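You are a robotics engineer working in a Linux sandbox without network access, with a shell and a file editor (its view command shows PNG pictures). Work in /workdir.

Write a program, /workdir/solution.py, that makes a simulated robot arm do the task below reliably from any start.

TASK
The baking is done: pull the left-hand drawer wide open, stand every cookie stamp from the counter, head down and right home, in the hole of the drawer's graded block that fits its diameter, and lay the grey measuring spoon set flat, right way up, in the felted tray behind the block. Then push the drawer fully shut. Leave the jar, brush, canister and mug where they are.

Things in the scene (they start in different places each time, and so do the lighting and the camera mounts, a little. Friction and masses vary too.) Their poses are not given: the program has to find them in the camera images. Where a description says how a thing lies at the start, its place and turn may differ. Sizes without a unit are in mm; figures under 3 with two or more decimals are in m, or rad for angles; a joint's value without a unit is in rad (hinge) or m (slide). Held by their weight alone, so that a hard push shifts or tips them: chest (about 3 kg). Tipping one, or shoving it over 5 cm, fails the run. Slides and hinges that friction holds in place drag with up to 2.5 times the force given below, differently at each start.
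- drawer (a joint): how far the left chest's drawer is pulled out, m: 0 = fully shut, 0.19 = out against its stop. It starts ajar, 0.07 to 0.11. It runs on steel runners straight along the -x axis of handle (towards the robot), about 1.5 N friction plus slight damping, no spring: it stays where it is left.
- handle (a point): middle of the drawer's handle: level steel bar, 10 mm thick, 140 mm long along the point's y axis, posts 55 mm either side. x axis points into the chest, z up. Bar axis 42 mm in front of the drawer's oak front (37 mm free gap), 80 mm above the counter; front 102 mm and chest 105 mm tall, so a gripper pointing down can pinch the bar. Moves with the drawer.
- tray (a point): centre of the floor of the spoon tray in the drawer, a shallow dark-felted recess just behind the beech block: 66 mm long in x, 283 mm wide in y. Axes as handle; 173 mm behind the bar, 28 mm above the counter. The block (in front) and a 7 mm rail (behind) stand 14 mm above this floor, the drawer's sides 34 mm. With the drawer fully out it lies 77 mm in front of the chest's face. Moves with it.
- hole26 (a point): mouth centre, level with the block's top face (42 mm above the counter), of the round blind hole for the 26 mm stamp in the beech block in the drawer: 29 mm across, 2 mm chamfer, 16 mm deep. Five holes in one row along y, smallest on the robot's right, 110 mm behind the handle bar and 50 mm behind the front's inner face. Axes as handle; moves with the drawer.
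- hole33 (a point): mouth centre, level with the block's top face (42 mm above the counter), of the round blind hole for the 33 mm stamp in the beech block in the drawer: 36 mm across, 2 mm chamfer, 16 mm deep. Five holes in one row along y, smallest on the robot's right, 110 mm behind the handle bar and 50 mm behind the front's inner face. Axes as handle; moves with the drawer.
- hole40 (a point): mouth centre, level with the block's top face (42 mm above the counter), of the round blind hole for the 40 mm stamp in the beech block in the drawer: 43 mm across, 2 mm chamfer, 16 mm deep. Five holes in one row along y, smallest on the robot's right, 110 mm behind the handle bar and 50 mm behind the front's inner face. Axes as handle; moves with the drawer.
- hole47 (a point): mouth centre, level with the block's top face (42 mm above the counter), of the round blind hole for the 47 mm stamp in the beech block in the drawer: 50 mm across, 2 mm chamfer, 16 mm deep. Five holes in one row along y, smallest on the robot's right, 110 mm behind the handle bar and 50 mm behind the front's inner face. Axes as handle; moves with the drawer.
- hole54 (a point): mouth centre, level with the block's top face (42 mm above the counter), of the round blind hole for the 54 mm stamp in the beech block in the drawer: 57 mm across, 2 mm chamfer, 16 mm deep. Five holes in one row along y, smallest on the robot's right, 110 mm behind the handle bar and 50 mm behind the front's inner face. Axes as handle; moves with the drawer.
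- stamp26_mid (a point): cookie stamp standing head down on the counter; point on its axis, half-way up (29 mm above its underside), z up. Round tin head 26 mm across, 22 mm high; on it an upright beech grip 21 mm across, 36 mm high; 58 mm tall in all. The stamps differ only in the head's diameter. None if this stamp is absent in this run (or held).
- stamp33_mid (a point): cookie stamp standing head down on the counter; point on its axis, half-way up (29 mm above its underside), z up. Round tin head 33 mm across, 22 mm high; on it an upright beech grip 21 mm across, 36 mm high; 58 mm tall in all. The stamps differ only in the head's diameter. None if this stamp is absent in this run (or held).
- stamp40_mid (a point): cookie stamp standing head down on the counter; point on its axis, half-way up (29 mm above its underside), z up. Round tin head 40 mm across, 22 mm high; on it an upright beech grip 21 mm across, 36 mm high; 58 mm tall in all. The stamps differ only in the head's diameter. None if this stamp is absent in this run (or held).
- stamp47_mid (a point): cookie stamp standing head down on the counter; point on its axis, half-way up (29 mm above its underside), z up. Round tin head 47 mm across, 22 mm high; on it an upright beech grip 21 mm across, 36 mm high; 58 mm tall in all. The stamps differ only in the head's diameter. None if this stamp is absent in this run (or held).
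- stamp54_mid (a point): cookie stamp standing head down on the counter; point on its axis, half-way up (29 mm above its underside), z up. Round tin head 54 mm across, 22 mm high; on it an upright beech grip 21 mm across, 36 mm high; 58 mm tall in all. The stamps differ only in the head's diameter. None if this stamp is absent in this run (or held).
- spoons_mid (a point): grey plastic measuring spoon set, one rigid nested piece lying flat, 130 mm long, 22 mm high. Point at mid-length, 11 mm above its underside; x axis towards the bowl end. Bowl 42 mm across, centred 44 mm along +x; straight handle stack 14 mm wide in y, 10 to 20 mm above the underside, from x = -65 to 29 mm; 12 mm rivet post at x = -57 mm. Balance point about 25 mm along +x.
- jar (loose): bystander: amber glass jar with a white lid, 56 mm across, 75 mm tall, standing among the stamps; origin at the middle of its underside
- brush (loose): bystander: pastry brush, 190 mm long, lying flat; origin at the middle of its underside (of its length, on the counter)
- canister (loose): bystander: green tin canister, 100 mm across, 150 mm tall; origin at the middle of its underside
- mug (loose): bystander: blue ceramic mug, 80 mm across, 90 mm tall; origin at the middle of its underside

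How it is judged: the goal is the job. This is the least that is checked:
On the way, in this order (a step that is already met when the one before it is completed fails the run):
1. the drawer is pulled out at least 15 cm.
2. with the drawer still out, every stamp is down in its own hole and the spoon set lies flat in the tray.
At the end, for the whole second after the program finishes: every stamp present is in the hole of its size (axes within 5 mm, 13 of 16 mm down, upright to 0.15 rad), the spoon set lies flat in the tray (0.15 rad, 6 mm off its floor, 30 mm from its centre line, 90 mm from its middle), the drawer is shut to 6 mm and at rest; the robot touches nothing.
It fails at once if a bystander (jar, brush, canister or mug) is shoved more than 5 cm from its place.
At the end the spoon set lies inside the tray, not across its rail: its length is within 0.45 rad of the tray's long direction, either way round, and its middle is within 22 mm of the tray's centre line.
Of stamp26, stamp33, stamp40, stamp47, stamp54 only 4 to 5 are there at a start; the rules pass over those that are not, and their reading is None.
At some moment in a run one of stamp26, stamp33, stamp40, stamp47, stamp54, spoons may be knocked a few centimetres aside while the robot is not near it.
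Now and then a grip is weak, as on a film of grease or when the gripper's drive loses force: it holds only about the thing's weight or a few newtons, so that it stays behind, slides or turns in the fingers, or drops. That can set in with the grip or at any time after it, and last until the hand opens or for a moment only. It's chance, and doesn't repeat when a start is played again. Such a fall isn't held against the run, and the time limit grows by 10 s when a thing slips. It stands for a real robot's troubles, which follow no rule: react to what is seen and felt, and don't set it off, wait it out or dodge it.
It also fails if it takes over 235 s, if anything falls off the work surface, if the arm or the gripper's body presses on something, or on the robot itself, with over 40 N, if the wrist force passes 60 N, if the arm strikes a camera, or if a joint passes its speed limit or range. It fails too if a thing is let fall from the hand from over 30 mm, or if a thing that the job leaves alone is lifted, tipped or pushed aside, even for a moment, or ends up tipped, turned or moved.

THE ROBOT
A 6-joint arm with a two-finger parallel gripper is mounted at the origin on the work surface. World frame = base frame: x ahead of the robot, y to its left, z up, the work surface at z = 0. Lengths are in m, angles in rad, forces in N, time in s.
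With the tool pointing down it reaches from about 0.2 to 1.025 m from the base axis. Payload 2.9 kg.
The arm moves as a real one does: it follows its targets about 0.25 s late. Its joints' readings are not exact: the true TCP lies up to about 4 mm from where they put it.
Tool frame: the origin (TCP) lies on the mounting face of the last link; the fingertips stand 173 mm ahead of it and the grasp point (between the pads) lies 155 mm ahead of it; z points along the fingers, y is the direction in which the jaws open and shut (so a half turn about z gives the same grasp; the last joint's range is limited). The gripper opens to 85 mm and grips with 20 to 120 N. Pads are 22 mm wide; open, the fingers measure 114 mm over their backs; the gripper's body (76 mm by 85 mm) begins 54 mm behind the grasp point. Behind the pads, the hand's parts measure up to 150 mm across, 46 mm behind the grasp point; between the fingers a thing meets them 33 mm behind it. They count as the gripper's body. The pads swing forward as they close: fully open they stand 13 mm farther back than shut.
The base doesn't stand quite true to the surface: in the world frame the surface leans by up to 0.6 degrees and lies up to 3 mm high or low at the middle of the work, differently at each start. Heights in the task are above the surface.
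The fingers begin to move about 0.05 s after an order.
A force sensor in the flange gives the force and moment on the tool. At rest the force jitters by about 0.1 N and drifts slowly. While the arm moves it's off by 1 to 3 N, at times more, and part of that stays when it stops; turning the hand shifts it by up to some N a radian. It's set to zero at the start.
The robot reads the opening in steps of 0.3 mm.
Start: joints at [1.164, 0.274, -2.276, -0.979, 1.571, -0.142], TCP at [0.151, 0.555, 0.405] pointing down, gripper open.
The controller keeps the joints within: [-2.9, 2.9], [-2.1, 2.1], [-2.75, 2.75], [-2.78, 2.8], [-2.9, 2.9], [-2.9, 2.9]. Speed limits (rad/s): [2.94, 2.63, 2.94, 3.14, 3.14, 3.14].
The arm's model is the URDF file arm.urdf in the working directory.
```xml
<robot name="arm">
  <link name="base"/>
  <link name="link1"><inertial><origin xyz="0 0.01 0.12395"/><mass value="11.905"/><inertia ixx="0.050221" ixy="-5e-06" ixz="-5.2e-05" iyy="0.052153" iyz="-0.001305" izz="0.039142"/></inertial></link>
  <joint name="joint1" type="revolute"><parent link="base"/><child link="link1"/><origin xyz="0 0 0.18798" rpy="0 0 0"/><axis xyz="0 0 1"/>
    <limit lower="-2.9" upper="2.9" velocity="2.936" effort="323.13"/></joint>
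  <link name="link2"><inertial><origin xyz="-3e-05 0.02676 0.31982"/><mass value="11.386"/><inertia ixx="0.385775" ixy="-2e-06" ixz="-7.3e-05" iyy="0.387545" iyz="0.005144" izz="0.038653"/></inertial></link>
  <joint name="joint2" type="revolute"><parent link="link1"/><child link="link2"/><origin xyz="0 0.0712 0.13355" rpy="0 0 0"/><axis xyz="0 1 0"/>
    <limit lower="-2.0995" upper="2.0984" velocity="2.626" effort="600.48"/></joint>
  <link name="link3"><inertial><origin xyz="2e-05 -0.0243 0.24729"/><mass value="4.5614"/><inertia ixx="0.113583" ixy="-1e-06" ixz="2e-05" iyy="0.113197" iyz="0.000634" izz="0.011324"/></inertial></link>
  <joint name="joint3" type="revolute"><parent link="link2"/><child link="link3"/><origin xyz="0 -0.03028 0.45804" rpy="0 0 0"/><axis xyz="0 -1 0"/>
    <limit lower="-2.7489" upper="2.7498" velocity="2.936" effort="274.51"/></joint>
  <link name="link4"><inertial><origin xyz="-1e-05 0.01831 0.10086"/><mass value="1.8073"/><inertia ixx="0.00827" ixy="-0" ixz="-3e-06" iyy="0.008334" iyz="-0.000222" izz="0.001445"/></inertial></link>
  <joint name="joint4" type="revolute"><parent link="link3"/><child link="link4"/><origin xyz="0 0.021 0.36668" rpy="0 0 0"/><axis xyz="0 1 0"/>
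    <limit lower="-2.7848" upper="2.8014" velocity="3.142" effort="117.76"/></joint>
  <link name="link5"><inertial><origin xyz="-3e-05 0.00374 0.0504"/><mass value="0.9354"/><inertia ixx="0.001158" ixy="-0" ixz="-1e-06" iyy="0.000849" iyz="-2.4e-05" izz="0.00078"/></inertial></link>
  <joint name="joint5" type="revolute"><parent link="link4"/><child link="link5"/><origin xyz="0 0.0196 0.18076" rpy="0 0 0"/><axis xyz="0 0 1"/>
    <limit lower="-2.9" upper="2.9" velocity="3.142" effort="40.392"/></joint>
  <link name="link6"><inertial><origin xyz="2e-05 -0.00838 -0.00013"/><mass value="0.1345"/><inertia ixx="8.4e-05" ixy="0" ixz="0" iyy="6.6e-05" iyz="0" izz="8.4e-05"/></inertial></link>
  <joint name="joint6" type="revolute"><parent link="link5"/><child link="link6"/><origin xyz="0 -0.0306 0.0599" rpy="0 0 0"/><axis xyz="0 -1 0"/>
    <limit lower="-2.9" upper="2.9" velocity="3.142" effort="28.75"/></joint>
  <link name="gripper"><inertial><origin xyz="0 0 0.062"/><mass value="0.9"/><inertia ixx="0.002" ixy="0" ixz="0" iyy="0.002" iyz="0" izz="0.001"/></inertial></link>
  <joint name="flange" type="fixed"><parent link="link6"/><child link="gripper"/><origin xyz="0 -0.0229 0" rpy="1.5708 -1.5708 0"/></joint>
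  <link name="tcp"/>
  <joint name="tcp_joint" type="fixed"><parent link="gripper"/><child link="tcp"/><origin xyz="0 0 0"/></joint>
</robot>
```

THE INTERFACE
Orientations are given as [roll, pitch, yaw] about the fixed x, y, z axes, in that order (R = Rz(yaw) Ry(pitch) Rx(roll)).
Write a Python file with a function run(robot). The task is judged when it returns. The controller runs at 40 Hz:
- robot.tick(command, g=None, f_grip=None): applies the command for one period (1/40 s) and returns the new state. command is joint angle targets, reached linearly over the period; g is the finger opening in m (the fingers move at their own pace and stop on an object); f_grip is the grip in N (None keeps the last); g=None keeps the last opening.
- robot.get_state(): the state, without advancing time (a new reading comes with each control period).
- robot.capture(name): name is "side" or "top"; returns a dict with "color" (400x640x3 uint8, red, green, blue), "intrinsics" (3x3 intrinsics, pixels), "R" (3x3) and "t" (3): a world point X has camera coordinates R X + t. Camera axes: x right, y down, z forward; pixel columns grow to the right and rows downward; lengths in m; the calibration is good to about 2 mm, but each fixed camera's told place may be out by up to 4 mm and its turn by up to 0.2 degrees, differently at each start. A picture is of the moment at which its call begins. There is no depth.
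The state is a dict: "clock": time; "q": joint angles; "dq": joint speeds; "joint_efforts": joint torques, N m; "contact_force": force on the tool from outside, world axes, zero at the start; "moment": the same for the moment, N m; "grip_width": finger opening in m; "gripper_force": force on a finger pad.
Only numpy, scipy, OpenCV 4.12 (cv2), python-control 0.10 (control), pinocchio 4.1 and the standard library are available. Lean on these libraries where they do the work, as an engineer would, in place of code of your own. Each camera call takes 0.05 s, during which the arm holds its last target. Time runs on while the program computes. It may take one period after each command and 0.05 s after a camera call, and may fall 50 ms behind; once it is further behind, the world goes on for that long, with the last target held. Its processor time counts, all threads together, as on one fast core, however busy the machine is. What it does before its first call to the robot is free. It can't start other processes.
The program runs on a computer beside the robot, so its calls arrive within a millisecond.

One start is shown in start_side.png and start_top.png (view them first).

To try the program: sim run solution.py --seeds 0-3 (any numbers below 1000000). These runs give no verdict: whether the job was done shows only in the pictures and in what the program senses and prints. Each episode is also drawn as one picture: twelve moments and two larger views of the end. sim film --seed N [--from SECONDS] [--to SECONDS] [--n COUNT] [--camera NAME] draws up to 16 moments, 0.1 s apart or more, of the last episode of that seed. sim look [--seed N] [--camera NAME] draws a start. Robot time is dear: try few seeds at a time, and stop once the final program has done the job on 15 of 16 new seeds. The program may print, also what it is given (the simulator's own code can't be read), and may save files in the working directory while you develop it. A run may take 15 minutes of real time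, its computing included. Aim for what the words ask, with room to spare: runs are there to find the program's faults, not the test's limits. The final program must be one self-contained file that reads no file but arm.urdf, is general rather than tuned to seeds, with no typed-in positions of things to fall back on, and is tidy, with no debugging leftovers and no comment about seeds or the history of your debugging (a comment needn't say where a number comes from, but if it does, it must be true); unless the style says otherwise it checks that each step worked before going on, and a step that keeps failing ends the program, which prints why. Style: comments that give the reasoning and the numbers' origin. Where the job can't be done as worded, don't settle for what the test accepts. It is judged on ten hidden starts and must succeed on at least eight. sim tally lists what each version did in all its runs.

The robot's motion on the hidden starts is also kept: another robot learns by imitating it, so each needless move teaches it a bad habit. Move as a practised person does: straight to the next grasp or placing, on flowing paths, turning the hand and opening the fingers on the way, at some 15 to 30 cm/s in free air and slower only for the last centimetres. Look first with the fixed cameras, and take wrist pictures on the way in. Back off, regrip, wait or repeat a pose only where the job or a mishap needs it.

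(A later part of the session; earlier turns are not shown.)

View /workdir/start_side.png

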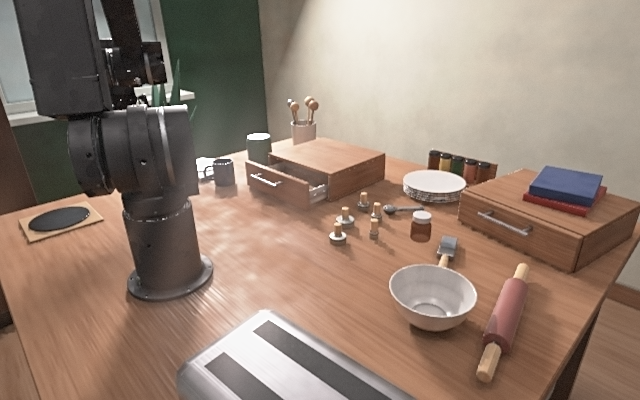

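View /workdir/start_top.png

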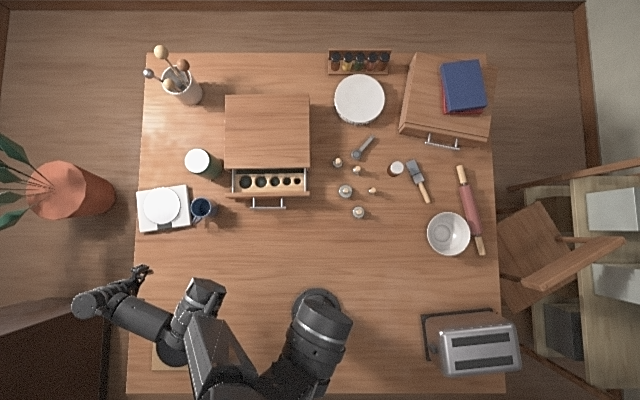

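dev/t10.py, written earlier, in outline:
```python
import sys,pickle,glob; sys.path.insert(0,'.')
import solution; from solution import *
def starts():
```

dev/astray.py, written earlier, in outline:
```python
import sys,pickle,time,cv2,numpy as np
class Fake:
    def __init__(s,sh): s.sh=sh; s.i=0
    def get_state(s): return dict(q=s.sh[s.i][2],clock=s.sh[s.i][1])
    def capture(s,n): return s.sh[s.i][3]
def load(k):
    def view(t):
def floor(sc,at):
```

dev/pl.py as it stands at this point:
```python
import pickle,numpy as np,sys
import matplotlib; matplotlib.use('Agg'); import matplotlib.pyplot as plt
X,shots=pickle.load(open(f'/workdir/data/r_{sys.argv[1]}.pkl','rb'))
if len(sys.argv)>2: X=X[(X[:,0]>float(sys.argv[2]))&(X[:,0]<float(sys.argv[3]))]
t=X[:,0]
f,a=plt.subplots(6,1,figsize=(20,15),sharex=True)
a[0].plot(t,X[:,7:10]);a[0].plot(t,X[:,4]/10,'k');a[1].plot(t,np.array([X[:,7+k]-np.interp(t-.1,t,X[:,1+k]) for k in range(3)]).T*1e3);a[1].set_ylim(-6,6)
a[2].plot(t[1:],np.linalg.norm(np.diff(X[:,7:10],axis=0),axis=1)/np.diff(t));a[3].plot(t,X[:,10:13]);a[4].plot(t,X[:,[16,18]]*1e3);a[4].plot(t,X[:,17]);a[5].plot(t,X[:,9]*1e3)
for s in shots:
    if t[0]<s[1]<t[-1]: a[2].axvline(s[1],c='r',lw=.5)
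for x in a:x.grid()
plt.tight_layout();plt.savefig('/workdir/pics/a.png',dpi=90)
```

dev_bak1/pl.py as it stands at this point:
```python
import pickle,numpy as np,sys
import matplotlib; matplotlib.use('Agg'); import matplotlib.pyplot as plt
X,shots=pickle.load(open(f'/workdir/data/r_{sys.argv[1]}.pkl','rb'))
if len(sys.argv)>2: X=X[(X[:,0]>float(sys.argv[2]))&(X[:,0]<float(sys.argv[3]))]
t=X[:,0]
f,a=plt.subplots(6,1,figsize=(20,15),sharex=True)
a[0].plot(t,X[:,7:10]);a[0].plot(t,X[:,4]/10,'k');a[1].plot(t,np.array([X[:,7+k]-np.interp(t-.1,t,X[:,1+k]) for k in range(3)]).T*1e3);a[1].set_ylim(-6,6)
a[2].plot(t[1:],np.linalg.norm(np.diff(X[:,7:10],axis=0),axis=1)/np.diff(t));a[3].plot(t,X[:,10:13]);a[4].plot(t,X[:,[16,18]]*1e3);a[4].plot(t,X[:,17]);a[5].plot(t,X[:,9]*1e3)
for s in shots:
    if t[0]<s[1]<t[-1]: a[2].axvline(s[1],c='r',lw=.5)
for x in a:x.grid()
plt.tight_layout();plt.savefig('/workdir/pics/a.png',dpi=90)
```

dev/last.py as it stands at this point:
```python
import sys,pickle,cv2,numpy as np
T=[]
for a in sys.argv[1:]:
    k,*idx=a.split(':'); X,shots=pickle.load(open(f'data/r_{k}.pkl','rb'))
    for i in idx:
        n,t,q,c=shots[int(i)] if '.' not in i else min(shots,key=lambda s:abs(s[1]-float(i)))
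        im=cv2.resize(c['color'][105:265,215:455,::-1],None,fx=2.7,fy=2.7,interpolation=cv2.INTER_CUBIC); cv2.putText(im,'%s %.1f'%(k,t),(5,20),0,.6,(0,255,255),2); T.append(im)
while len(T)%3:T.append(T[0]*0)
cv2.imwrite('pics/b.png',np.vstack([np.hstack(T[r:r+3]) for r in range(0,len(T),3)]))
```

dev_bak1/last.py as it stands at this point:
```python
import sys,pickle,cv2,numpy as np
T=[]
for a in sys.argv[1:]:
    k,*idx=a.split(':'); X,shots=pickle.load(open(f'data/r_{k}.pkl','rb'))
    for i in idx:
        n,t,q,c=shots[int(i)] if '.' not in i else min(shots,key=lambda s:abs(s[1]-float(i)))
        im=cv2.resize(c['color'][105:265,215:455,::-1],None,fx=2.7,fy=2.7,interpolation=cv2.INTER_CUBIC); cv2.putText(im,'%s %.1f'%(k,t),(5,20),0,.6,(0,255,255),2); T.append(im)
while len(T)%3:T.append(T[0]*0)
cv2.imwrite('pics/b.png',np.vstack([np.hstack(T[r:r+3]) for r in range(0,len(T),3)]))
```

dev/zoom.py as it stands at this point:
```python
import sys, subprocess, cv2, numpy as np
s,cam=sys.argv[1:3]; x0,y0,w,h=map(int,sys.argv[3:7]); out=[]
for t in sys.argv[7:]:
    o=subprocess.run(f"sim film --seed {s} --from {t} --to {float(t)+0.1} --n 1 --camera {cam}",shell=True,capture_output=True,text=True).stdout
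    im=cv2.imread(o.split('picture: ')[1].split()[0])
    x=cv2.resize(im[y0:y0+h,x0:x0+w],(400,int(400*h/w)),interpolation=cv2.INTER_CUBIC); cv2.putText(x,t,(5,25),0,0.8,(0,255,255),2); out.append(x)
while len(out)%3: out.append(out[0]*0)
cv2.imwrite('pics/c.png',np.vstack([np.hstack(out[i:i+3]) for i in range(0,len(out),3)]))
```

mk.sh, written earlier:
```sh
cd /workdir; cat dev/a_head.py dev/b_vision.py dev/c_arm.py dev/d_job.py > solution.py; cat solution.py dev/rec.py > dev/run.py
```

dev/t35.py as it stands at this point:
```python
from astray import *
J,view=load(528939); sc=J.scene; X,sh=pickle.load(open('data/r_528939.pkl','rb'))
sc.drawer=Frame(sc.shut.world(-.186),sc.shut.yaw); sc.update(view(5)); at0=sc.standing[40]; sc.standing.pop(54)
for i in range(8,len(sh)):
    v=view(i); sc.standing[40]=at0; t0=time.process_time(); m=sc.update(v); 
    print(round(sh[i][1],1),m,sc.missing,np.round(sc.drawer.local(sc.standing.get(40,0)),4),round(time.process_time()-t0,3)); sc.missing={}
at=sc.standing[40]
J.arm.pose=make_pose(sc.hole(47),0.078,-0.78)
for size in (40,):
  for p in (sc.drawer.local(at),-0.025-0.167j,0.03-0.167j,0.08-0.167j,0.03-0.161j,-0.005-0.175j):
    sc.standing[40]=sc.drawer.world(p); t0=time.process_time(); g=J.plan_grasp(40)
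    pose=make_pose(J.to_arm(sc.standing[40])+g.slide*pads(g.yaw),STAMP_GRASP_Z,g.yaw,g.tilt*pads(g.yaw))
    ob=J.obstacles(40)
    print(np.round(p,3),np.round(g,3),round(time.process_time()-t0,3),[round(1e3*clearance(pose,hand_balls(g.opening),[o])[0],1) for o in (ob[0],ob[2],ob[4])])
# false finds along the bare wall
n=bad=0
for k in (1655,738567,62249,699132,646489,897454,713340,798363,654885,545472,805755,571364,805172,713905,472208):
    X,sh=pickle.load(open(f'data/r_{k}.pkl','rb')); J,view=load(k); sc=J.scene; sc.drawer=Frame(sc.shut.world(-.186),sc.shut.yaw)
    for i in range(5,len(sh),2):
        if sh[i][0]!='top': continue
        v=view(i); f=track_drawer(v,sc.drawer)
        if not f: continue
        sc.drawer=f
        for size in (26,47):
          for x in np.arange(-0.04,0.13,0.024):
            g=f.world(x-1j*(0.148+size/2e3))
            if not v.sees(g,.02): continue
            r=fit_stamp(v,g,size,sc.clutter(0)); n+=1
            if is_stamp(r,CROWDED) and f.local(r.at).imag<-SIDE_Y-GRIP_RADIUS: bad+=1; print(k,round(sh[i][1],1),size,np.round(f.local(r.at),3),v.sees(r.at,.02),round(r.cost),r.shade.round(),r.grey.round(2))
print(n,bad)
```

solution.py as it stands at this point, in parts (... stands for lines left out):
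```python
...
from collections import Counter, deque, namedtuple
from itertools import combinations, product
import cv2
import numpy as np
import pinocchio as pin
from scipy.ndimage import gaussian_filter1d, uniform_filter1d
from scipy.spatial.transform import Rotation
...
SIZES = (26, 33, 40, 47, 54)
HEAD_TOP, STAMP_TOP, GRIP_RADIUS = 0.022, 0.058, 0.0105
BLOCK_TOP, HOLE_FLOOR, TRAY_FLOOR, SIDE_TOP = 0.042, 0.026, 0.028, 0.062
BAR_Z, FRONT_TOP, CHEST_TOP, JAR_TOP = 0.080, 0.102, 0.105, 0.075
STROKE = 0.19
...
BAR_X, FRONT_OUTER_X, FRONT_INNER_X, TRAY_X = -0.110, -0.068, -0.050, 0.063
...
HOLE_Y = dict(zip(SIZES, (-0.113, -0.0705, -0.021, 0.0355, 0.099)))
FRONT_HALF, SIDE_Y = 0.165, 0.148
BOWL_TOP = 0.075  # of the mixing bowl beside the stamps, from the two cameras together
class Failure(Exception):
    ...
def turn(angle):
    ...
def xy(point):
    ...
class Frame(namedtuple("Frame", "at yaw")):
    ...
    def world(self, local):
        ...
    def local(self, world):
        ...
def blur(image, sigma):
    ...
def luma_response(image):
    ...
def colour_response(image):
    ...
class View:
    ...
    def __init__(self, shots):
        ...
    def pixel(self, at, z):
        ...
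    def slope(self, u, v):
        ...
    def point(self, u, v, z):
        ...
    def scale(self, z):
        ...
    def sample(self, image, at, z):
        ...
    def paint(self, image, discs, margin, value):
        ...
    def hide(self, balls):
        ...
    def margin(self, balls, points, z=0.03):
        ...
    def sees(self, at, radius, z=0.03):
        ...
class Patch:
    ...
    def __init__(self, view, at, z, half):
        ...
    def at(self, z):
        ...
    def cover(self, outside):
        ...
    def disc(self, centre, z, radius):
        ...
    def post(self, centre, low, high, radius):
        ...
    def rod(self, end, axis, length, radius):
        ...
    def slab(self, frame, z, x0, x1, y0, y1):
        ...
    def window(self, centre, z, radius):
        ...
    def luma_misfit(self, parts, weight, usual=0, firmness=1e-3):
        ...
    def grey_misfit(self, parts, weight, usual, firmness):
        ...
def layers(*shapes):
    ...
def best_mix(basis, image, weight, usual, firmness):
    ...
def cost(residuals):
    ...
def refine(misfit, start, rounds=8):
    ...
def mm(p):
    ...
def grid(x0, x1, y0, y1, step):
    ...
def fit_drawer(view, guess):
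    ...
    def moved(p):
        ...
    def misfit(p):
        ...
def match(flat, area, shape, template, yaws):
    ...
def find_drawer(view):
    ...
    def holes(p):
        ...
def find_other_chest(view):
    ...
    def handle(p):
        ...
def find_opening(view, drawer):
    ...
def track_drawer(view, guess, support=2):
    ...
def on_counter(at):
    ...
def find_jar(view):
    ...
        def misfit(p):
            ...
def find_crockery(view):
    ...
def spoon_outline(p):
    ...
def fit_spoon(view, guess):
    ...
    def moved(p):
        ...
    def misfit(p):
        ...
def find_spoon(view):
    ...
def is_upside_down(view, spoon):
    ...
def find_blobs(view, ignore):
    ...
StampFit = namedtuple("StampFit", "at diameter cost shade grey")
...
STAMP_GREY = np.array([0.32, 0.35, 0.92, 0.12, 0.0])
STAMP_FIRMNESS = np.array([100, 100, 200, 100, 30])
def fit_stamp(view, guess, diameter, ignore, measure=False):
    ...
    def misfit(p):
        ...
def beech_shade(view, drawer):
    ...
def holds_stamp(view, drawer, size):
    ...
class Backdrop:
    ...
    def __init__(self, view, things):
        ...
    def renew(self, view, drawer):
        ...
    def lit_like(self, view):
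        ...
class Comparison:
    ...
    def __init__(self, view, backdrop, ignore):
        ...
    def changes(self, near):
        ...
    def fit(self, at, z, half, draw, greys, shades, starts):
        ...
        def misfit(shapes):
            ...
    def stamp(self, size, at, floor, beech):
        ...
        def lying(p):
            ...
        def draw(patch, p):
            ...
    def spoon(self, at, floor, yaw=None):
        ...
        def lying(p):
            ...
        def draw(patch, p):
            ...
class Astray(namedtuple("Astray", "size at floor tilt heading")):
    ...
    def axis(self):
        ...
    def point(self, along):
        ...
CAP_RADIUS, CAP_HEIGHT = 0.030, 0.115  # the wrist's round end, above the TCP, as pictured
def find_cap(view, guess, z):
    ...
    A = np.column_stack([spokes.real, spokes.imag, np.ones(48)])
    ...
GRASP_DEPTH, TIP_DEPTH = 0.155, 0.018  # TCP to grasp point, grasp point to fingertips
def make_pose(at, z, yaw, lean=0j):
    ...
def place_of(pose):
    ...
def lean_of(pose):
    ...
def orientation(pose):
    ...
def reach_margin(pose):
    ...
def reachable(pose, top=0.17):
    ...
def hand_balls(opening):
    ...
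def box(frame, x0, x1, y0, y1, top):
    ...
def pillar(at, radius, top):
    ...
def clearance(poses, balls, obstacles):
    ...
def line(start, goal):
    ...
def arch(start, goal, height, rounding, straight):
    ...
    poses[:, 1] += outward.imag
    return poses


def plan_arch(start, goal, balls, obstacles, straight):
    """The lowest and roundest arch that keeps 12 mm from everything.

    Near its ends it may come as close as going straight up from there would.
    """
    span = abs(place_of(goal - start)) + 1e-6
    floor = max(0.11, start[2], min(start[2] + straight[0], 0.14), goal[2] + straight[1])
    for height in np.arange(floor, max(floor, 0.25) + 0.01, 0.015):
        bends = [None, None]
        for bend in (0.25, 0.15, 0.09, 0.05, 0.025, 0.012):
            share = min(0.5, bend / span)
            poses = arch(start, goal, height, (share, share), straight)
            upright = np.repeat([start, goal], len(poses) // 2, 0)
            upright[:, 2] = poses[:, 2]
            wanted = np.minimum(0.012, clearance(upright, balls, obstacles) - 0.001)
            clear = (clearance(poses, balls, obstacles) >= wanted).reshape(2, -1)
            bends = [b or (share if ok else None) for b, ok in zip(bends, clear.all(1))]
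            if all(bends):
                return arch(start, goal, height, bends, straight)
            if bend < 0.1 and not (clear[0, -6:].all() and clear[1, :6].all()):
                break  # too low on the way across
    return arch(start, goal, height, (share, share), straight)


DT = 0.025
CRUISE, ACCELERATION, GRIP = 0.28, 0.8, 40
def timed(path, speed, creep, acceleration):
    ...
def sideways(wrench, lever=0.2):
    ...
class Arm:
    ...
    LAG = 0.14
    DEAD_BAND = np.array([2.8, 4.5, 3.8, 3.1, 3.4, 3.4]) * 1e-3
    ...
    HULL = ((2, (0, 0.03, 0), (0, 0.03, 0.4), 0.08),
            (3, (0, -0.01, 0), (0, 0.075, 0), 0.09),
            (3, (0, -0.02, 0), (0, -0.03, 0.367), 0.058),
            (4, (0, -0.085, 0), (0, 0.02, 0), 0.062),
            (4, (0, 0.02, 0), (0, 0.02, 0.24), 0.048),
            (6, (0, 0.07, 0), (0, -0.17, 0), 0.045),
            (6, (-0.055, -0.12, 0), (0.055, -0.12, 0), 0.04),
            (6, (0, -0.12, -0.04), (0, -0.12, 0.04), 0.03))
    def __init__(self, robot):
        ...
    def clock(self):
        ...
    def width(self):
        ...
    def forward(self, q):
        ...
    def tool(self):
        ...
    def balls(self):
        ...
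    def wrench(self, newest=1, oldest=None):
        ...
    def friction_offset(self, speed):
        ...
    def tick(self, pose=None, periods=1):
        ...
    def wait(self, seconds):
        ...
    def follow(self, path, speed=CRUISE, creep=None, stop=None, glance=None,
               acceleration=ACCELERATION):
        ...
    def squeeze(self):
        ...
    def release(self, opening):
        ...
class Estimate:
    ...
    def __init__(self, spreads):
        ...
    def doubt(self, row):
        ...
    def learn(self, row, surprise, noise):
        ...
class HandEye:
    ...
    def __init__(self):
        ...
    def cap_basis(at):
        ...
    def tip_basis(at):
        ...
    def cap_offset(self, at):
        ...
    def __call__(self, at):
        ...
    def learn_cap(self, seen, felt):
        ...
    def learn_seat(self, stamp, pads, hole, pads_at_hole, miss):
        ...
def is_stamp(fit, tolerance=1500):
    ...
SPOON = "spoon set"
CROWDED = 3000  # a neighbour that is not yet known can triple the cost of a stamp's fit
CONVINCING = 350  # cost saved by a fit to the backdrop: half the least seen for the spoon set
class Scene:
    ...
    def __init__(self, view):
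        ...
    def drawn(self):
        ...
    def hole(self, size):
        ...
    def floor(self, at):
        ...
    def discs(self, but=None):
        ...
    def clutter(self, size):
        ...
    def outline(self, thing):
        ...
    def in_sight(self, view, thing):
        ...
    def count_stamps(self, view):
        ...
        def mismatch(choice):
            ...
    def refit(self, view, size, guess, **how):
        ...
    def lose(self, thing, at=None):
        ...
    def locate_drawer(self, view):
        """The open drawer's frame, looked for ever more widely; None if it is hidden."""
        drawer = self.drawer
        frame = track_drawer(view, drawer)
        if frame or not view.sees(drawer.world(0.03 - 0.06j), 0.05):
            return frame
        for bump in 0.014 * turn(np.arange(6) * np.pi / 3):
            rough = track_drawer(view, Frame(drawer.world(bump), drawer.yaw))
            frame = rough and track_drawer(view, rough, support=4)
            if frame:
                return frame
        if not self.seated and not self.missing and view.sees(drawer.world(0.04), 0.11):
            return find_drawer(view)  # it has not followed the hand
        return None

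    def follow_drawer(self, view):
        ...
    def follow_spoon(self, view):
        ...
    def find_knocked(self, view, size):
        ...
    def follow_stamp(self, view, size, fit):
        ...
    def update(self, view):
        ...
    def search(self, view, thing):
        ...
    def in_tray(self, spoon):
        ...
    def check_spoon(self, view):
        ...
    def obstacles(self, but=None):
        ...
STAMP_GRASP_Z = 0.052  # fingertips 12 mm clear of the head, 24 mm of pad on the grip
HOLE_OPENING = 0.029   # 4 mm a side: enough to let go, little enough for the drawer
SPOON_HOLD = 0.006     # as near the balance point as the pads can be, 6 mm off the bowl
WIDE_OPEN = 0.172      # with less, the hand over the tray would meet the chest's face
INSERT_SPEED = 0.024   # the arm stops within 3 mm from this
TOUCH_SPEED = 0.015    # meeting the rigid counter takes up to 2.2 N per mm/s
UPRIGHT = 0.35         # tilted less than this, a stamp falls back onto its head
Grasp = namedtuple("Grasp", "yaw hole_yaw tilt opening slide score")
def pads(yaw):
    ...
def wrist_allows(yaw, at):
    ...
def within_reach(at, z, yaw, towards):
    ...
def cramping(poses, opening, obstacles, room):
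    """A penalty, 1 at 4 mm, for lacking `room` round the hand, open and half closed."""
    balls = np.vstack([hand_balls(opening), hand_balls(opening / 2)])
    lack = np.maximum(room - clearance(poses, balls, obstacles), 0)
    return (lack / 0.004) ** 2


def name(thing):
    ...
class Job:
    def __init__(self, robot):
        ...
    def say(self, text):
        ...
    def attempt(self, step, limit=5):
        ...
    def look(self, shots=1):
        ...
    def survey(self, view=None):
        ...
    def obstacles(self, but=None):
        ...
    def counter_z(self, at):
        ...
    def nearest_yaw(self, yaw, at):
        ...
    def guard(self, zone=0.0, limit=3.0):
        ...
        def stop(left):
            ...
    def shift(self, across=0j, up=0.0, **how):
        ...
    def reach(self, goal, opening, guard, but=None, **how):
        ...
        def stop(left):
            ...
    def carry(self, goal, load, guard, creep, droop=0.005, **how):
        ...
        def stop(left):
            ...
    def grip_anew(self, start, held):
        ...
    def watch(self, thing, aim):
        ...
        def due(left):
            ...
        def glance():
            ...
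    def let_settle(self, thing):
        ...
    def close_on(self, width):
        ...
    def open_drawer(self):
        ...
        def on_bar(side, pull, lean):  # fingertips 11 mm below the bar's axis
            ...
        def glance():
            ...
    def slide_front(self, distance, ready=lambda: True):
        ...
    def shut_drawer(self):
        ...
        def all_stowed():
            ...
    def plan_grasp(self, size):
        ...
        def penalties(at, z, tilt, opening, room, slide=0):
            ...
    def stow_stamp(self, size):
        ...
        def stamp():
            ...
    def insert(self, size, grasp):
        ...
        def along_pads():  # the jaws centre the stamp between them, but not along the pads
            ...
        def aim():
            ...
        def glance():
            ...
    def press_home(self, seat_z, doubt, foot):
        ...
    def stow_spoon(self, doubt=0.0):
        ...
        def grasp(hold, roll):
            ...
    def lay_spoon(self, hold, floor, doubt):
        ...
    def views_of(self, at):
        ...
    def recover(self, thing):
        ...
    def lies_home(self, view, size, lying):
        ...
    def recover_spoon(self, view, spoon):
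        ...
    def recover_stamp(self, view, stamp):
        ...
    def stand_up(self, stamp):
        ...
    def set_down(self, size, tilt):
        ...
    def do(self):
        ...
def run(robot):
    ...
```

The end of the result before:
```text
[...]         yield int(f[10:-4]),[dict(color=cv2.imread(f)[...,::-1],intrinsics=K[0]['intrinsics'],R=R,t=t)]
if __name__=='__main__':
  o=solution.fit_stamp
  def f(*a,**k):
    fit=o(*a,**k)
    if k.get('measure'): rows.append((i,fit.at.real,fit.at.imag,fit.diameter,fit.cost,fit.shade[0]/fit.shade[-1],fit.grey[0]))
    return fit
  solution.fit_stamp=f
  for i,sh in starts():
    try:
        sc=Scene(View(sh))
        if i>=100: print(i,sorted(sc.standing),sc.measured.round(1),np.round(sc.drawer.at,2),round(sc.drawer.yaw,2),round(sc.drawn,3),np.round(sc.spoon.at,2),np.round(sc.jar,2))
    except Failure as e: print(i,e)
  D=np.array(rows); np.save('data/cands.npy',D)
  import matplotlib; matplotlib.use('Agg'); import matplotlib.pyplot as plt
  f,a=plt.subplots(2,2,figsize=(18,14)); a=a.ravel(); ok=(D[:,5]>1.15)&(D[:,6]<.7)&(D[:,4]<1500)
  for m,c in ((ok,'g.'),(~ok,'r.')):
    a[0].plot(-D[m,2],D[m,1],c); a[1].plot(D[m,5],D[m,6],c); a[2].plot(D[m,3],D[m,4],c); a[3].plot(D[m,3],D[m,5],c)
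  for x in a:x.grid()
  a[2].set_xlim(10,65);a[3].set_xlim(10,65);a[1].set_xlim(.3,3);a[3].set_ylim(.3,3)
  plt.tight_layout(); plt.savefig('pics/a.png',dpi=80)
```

```bash
cd /workdir; python3 - <<'E'
p='dev/d_job.py'; s=open(p).read()
a='''round the hand, open and half closed."""
    balls = np.vstack([hand_balls(opening), hand_balls(opening / 2)])
'''
assert a in s
s=s.replace(a,'''round the hand, or for the fingertips to close."""
    closing = hand_balls(opening / 2)
    balls = np.vstack([hand_balls(opening), closing[closing[:, 2] > 0]])
''')
open(p,'w').write(s)
E
sh dev/mk.sh; awk 'length>100' solution.py
cat > dev/t36.py <<'E'
import time,sys; from t10 import starts
import solution as N, solution_v25 as O, numpy as np, pickle
worst=0;n=0
for i,sh in starts():
    a,b=N.Scene(N.View(sh)),O.Scene(O.View(sh)); n+=1
    assert sorted(a.standing)==sorted(b.standing),i
    d=max(abs(a.standing[s]-b.standing[s]) for s in a.standing)
    if d>0.0005: print(i,round(d*1e3,1))
    for s,at in a.standing.items(): assert N.is_stamp(a.refit(N.View(sh),s,at)),(i,s)
print(n,'starts agree')
from astray import Fake
for M in (O,N):
    T=[];G=[]
    for k in (1655,738567,62249,699132,646489,897454,713340,798363,805172,713905,472208):
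        X,sh=pickle.load(open(f'data/r_{k}.pkl','rb')); J=M.Job(Fake(sh)); sc=J.scene; sc.drawer=M.Frame(sc.shut.world(-.186),sc.shut.yaw); J.arm.pose=M.make_pose(sc.hole(47),0.078,-0.78)
        for s in sc.standing:
            t0=time.process_time(); g=J.plan_grasp(s); T.append(time.process_time()-t0); G.append((g.yaw,g.hole_yaw,g.tilt,g.opening,getattr(g,'slide',0)))
    print(np.percentile(T,[50,90,100]).round(3)); 
    if M is O: G0=np.array(G)
print('plans changed',(abs(np.array(G)-G0).max(1)>1e-6).sum(),'of',len(G))
E
python3 dev/t36.py | grep -v "stamps on"; python3 dev/t35.py | grep "np.float64"; sim run dev/run.py --seeds 403 2>&1 | cut -c1-200
```

```text
84 starts agree
[0.004 0.019 0.033]
[0.003 0.021 0.028]
plans changed 0 of 45
(-0.005-0.165j) [ 5.0000e-03  2.6700e-01 -3.0000e-01  3.4000e-02 -5.0000e-03  2.0719e+01] 0.053 [np.float64(78.2), np.float64(-1.8), np.float64(-0.6)]
(-0.025-0.167j) [ 2.6700e-01  5.2900e-01 -1.2000e-01  3.4000e-02 -5.0000e-03  2.0062e+01] 0.046 [np.float64(93.9), np.float64(-1.1), np.float64(-2.2)]
(0.03-0.167j) [ 5.0000e-03  5.2900e-01 -6.0000e-02  3.4000e-02 -5.0000e-03  1.1456e+01] 0.047 [np.float64(41.3), np.float64(13.6), np.float64(3.1)]
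(0.08-0.167j) [ 5.000e-03  2.670e-01 -3.000e-01  3.400e-02 -5.000e-03  1.615e+01] 0.047 [np.float64(3.9), np.float64(64.2), np.float64(1.0)]
(0.03-0.161j) [ 5.0000e-03 -5.1800e-01  0.0000e+00  3.4000e-02 -5.0000e-03  2.1078e+01] 0.046 [np.float64(40.7), np.float64(12.7), np.float64(-3.1)]
(-0.005-0.175j) [ 2.67e-01  5.29e-01 -1.20e-01  3.40e-02 -5.00e-03  8.88e+00] 0.046 [np.float64(74.2), np.float64(9.6), np.float64(5.8)]
seed 403: ran (124.84 s, 2.87 s of it while the program computed)
  peaks (forces smoothed over 0.04 s; joint_speed as a share of its limit): {'wrist_N': 36.47, 'joint_speed': 0.47}
  printed:
      0.0 s  stamps on the counter: [33, 40, 47, 54]
      5.3 s  handle drawn out to 186 mm
      8.5 s  the grip has gone weak
      9.1 s  the 54 mm stamp slipped from the fingers
     11.0 s  moved: 40 mm stamp
            search 54 [5.40e+01+0.j    4.97e-01-0.254j 0.00e+00+0.j    0.00e+00+0.j
     9.00e-03+0.j   ]
     11.0 s  found the 54 mm stamp
            miss (0.1+0.1j)
     18.0 s  54 mm stamp seated
            miss (0.1-0j)
     25.2 s  47 mm stamp seated
     27.9 s  the load met something
     38.8 s  the 40 mm stamp does not go in
            search 40 [40.   +0.j     0.505-0.143j  0.   +0.j     0.   +0.j     0.283+0.j   ]
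     43.7 s  found the 40 mm stamp
     46.8 s  the grip has gone weak
     58.9 s  the 40 mm stamp does not go in
            search 40 [40.   +0.j     0.501-0.131j  0.   +0.j     0.   +0.j    -0.186+0.j   ]
     65.2 s  found the 40 mm stamp
     78.9 s  the 40 mm stamp does not go in
            search 40 [40.   +0.j     0.501-0.131j  0.   +0.j     0.   +0.j    -0.291+0.j   ]
     84.2 s  found the 40 mm stamp
     97.2 s  the 40 mm stamp does not go in
            search 40 [40.   +0.j    0.501-0.13j  0.   +0.j    0.   +0.j   -0.902+0.j  ]
    102.4 s  found the 40 mm stamp
    115.8 s  the 40 mm stamp does not go in
            search 40 [40.   +0.j     0.501-0.132j  0.   +0.j     0.   +0.j    -2.867+0.j   ]
    121.1 s  found the 40 mm stamp
    Stopped: 5 tries were not enough to seat the 40 mm stamp
    rec 528939
seed 403 drawn, picture: /workdir/pics/film_78_403.png
1 run
```

```bash
cd /workdir; python3 dev/pl.py 528939 24 60; python3 dev/last.py 528939:25.2:27.3:29.5:43.7:46.3:49.0:65.2:84.2:121.0; python3 dev/zoom.py 403 side 190 130 200 150 27.0 27.5 27.8 28.0 28.3 28.8 31 33 36
```

View /workdir/pics/a.png

View /workdir/pics/b.png

View /workdir/pics/c.png

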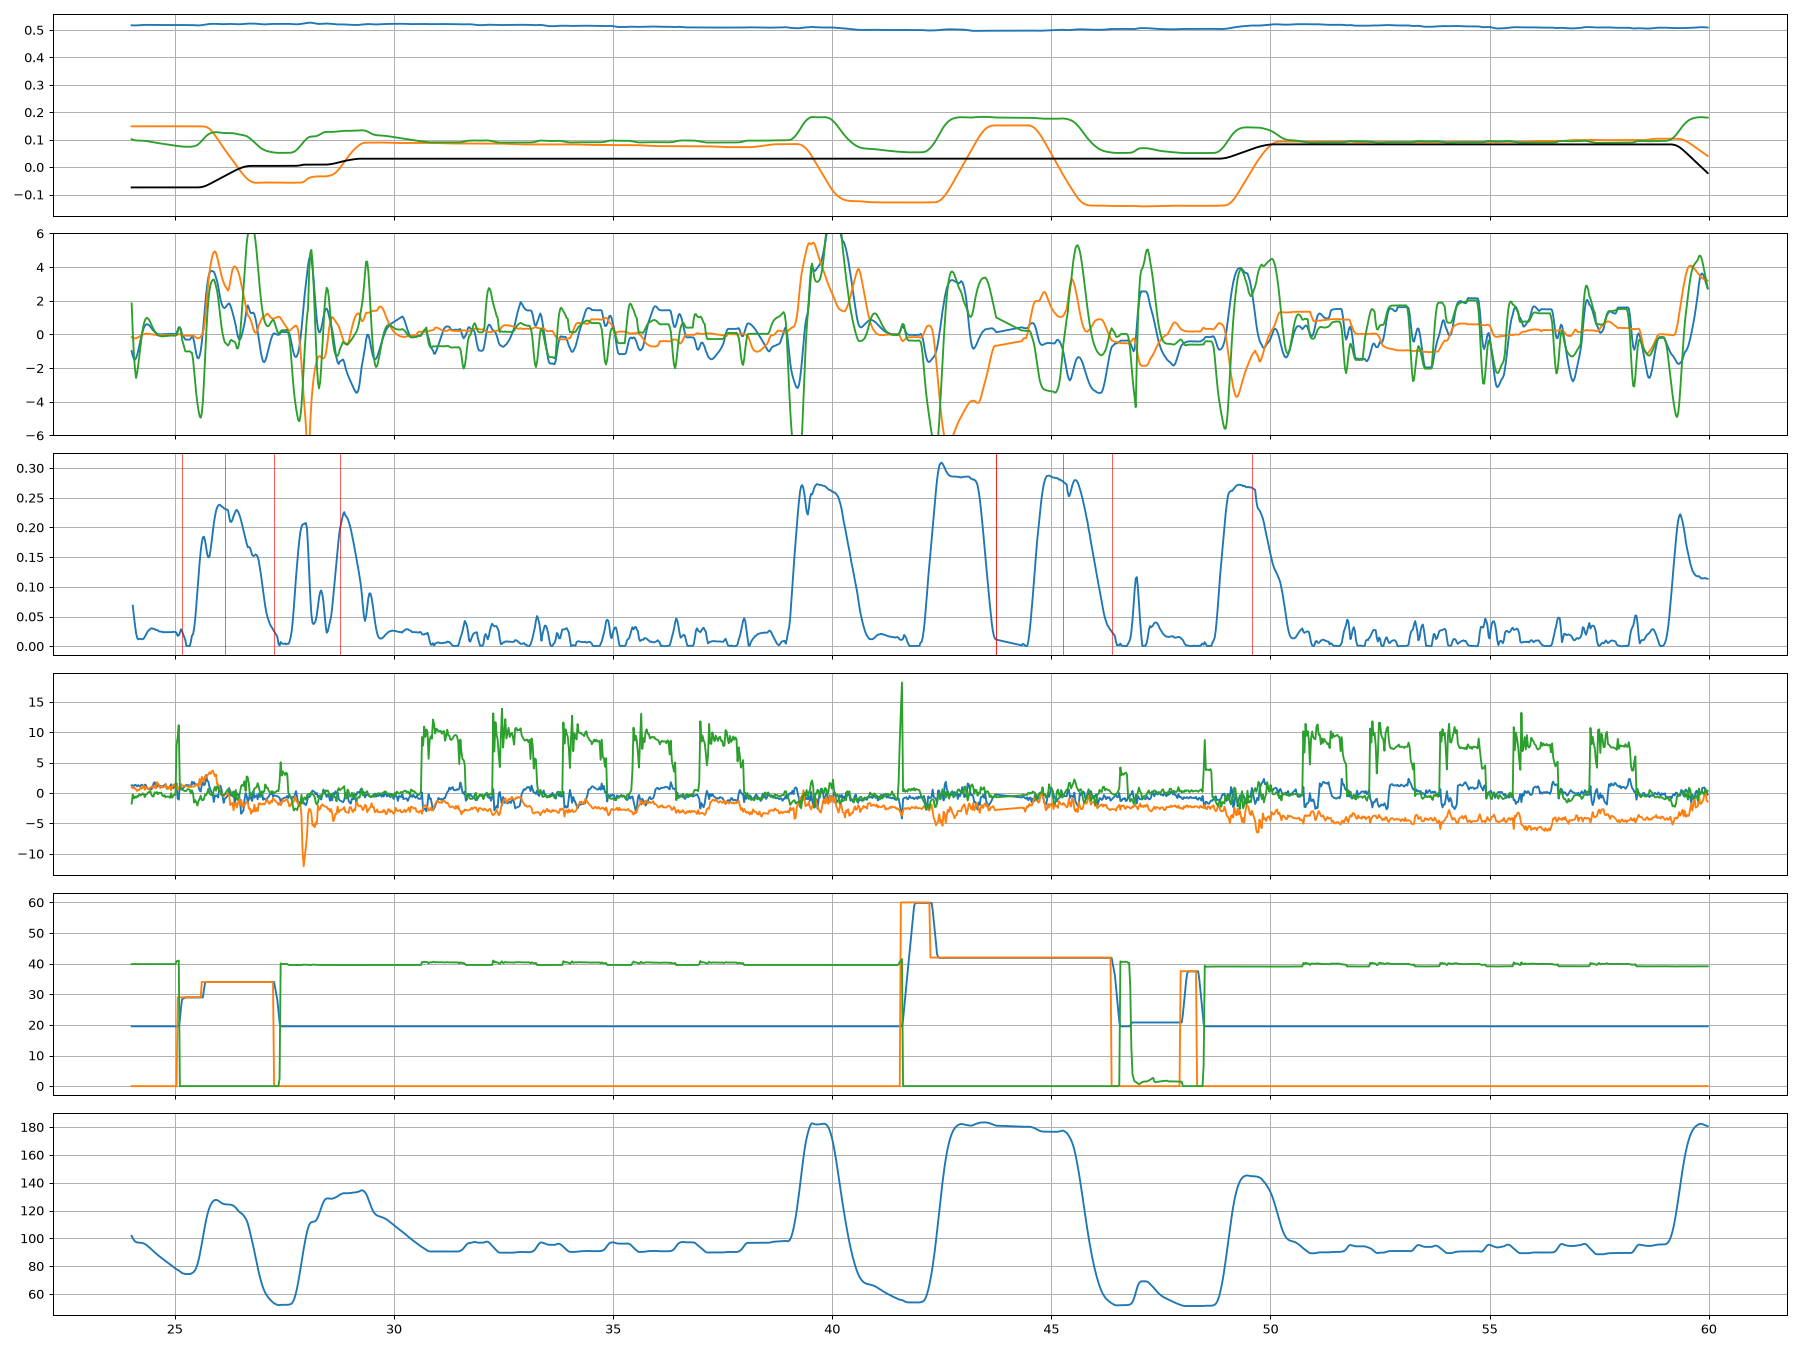

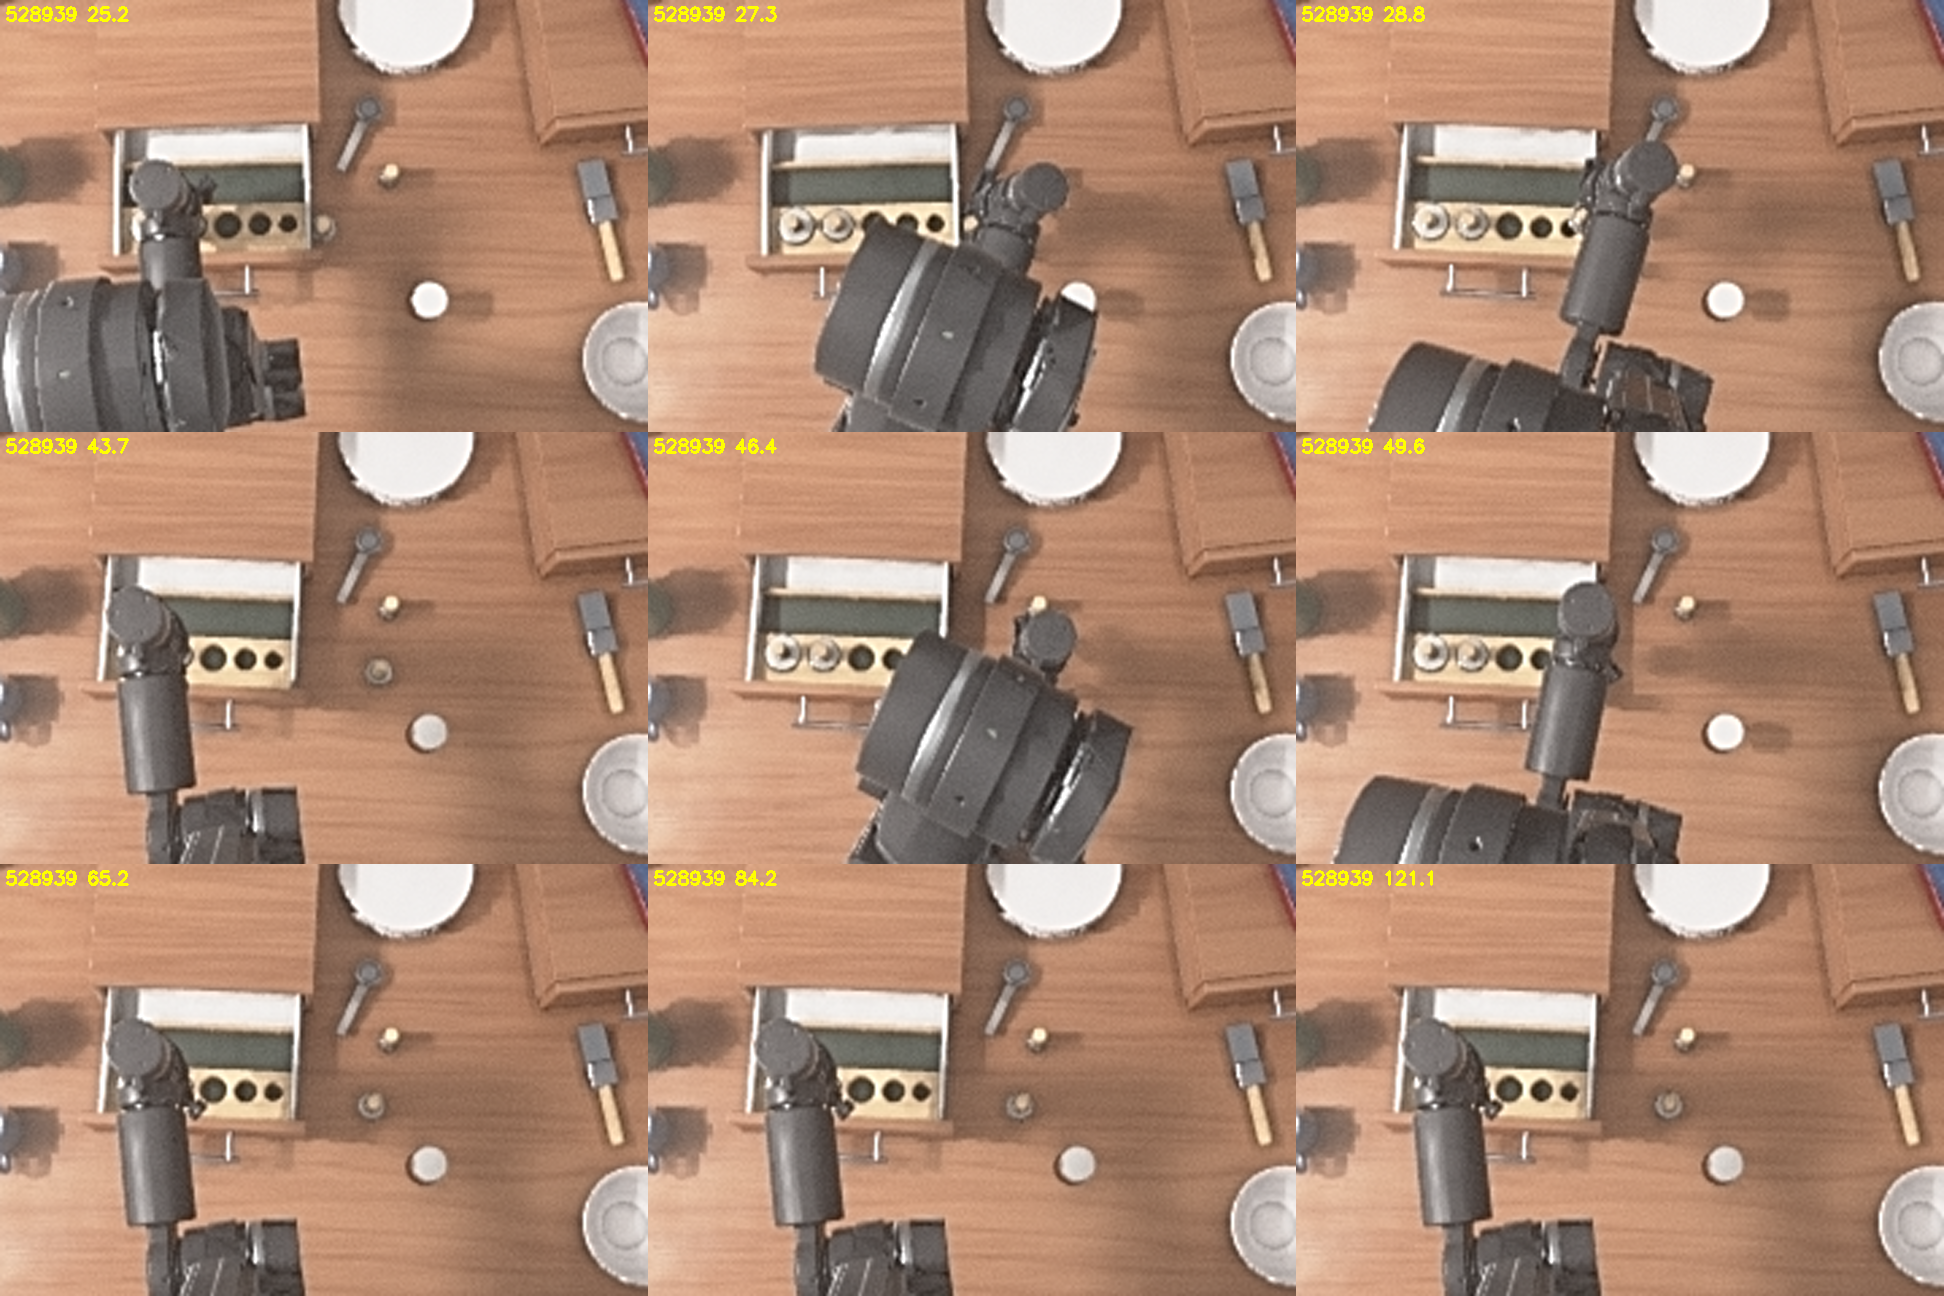

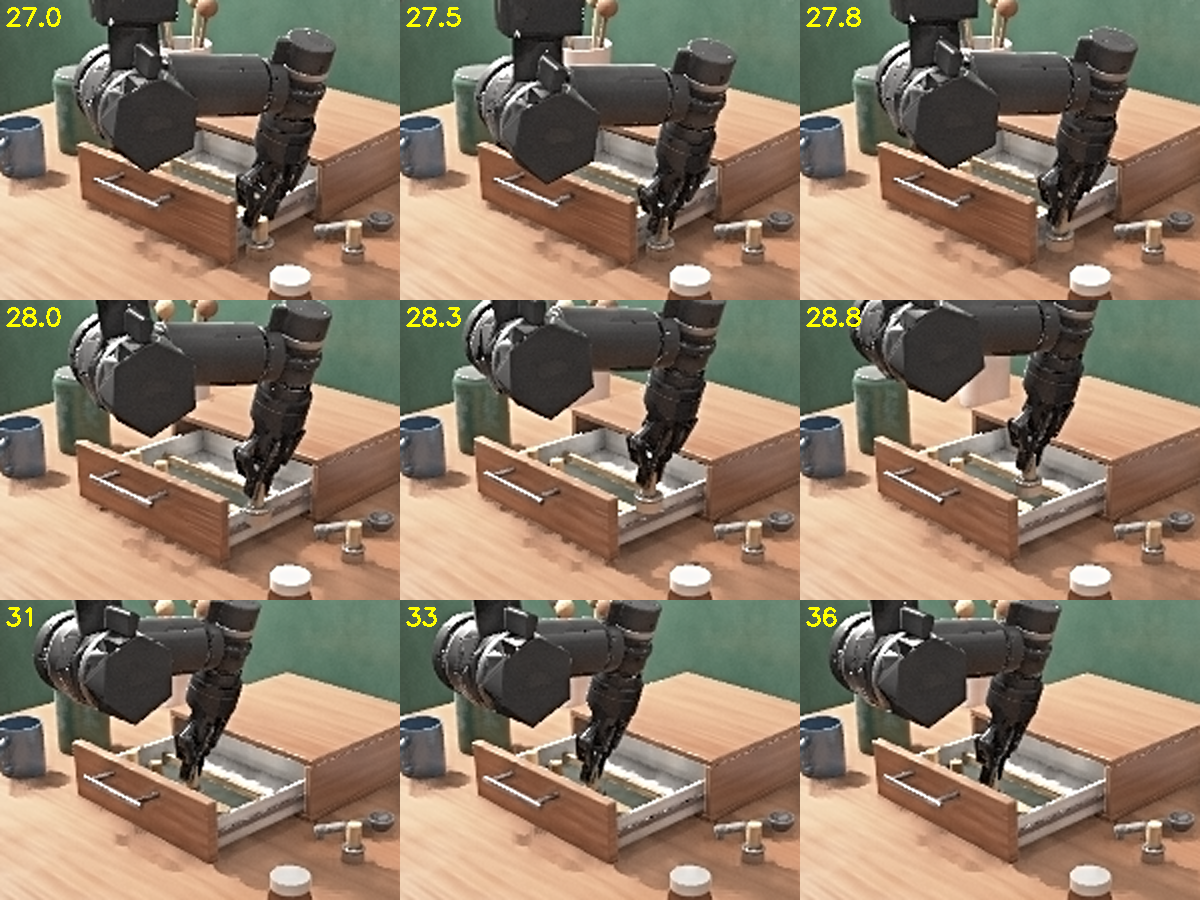

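```bash
cd /workdir; cat > dev/t37.py <<'E'
from astray import *
J,view=load(528939); sc=J.scene
sc.drawer=Frame(sc.shut.world(-.186),sc.shut.yaw)
for t in (5.3,11.0,25.2,27.3): sc.drawer=track_drawer(view(t),sc.drawer) or sc.drawer
d=sc.drawer; sc.seated={54,47}
def rel(f): return f and (np.round(d.local(f.at),4),round(f.yaw-d.yaw,3))
for t in (28.8,43.7,45.3,46.4,49.6,65.2,84.2):
    v=view(t); t0=time.process_time(); f=sc.locate_drawer(v)
    print(t,rel(track_drawer(v,d)),v.sees(d.world(0.03-0.06j),0.05),rel(f),round(time.process_time()-t0,3),'| truth',rel(track_drawer(v,Frame(d.world(0.022j),d.yaw-0.05))))
E
python3 dev/t37.py
```

```text
  0.0 s  stamps on the counter: [33, 40, 47, 54]
28.8 None False None 0.009 | truth (np.complex128(0.0006+0.0207j), np.float64(-0.067))
43.7 None True None 0.034 | truth (np.complex128(0.0005+0.0224j), np.float64(-0.073))
45.3 None False None 0.01 | truth (np.complex128(0.0007+0.0207j), np.float64(-0.067))
46.4 None False None 0.011 | truth (np.complex128(0.0008+0.0209j), np.float64(-0.067))
49.6 None False None 0.011 | truth (np.complex128(0.0007+0.0207j), np.float64(-0.07))
65.2 None True None 0.038 | truth (np.complex128(0.0009+0.0223j), np.float64(-0.074))
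84.2 None True None 0.055 | truth (np.complex128(0.0012+0.0223j), np.float64(-0.074))
```

```bash
cd /workdir; cp solution.py dev/solution_v26.py; python3 - <<'E'
def rep(a,b):
    global s
    assert s.count(a)==1,a
    s=s.replace(a,b)
p='dev/d_job.py'; s=open(p).read()
rep('''        for bump in 0.014 * turn(np.arange(6) * np.pi / 3):
            rough = track_drawer(view, Frame(drawer.world(bump), drawer.yaw))
''','''        # A bump slides it in or out, or swings the chest about a point 0.3 m behind the holes.
        for slide, swing in product((0, 0.014, -0.014), (0, 0.04, -0.04, 0.08, -0.08, 0.12, -0.12)):
            guess = Frame(drawer.world(0.3 + (slide - 0.3) * turn(swing)), drawer.yaw + swing)
            rough = track_drawer(view, guess)
''')
open(p,'w').write(s)
p='dev/c_arm.py'; s=open(p).read()
rep('''    Near its ends it may come as close as going straight up from there would.
''','''    Near its ends it may come as close as going straight up from there would, and where
    even that touches something it must stay straight.
''')
rep('''            wanted = np.minimum(0.012, clearance(upright, balls, obstacles) - 0.001)
            clear = (clearance(poses, balls, obstacles) >= wanted).reshape(2, -1)
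''','''            room = clearance(upright, balls, obstacles)
            clear = np.where(room < 0, abs(place_of(poses - upright)) < 0.002,
                             clearance(poses, balls, obstacles) >= np.minimum(0.012, room - 0.001))
            clear = clear.reshape(2, -1)
''')
open(p,'w').write(s)
E
sh dev/mk.sh; awk 'length>100' solution.py; python3 dev/t37.py
cat > dev/t38.py <<'E'
# compare planned arches, old against new, for whole jobs planned from recorded starts
from astray import *
import solution as N, solution_v26 as O
class Stop(Exception): pass
def arches(J,size,pose0):
    sc=J.scene; arm=J.arm; out=[]
    arm.pose=pose0; g=J.plan_grasp(size)
    goal=make_pose(sc.standing[size]+g.slide*pads(g.yaw),STAMP_GRASP_Z,g.yaw,g.tilt*pads(g.yaw))
    out.append((pose0,goal,hand_balls(g.opening),J.obstacles(size),(0.028,0.028)))
    foot=sc.standing.pop(size); R=orientation(goal)[0]
    rim=foot+(size/2e3-0.004)*turn(np.arange(10)*np.pi/5)
    carried=[(*(R.T@(np.array([p.real,p.imag,0.004-0.01])-goal[:3])),0.004) for p in rim]
    end=make_pose(sc.hole(size)+g.slide*pads(g.hole_yaw),STAMP_GRASP_Z+HOLE_FLOOR,g.hole_yaw,g.tilt*pads(g.hole_yaw))
    out.append((goal,end,np.vstack([hand_balls(0.02),carried]),J.obstacles(),(0.022,0.035)))
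    sc.seated.add(size); return out,end
n=0
for k in (528939,1655,738567,62249,699132,646489,897454,713340,798363,654885,545472,805755,571364,805172,713905,472208):
    J,view=load(k); sc=J.scene; sc.drawer=Frame(sc.shut.world(-.186),sc.shut.yaw)
    if k==528939: sc.standing[40]=sc.drawer.world(-0.005-0.167j)
    lean=0.22 if abs(sc.drawer.world(BAR_X))<0.43 else 0.0
    pose=make_pose(sc.drawer.world(BAR_X+0.007*lean),BAR_Z+TIP_DEPTH-0.011,sc.drawer.yaw,lean*turn(sc.drawer.yaw))
    for size in sorted(sc.standing)[::-1]:
        A,pose=arches(J,size,pose)
        for what,a in zip(('reach','carry'),A):
            p,q=N.plan_arch(*a),O.plan_arch(*a); n+=1
            if abs(p-q).max()>1e-6:
                off=lambda p:[round(1e3*np.interp(z,p[:20,2],abs(place_of(p[:20]-p[0]))),1) for z in (0.09,0.11,0.125)]
                print(k,size,what,'height',q[:,2].max().round(3),'->',p[:,2].max().round(3),off(q),'->',off(p))
print(n)
E
python3 dev/t38.py | grep -v "stamps on"
```

```text
  0.0 s  stamps on the counter: [33, 40, 47, 54]
28.8 None False None 0.015 | truth (np.complex128(0.0006+0.0207j), np.float64(-0.067))
43.7 None True None 0.14 | truth (np.complex128(0.0005+0.0224j), np.float64(-0.073))
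45.3 None False None 0.009 | truth (np.complex128(0.0007+0.0207j), np.float64(-0.067))
46.4 None False None 0.009 | truth (np.complex128(0.0008+0.0209j), np.float64(-0.067))
49.6 None False None 0.008 | truth (np.complex128(0.0007+0.0207j), np.float64(-0.07))
65.2 None True (np.complex128(0.0015+0.0224j), np.float64(-0.08)) 0.032 | truth (np.complex128(0.0009+0.0223j), np.float64(-0.074))
84.2 None True (np.complex128(0.0018+0.0224j), np.float64(-0.081)) 0.038 | truth (np.complex128(0.0012+0.0223j), np.float64(-0.074))
528939 40 carry height 0.113 -> 0.158 [np.float64(4.0), np.float64(38.3), np.float64(73.2)] -> [np.float64(0.1), np.float64(0.7), np.float64(1.7)]
132
```

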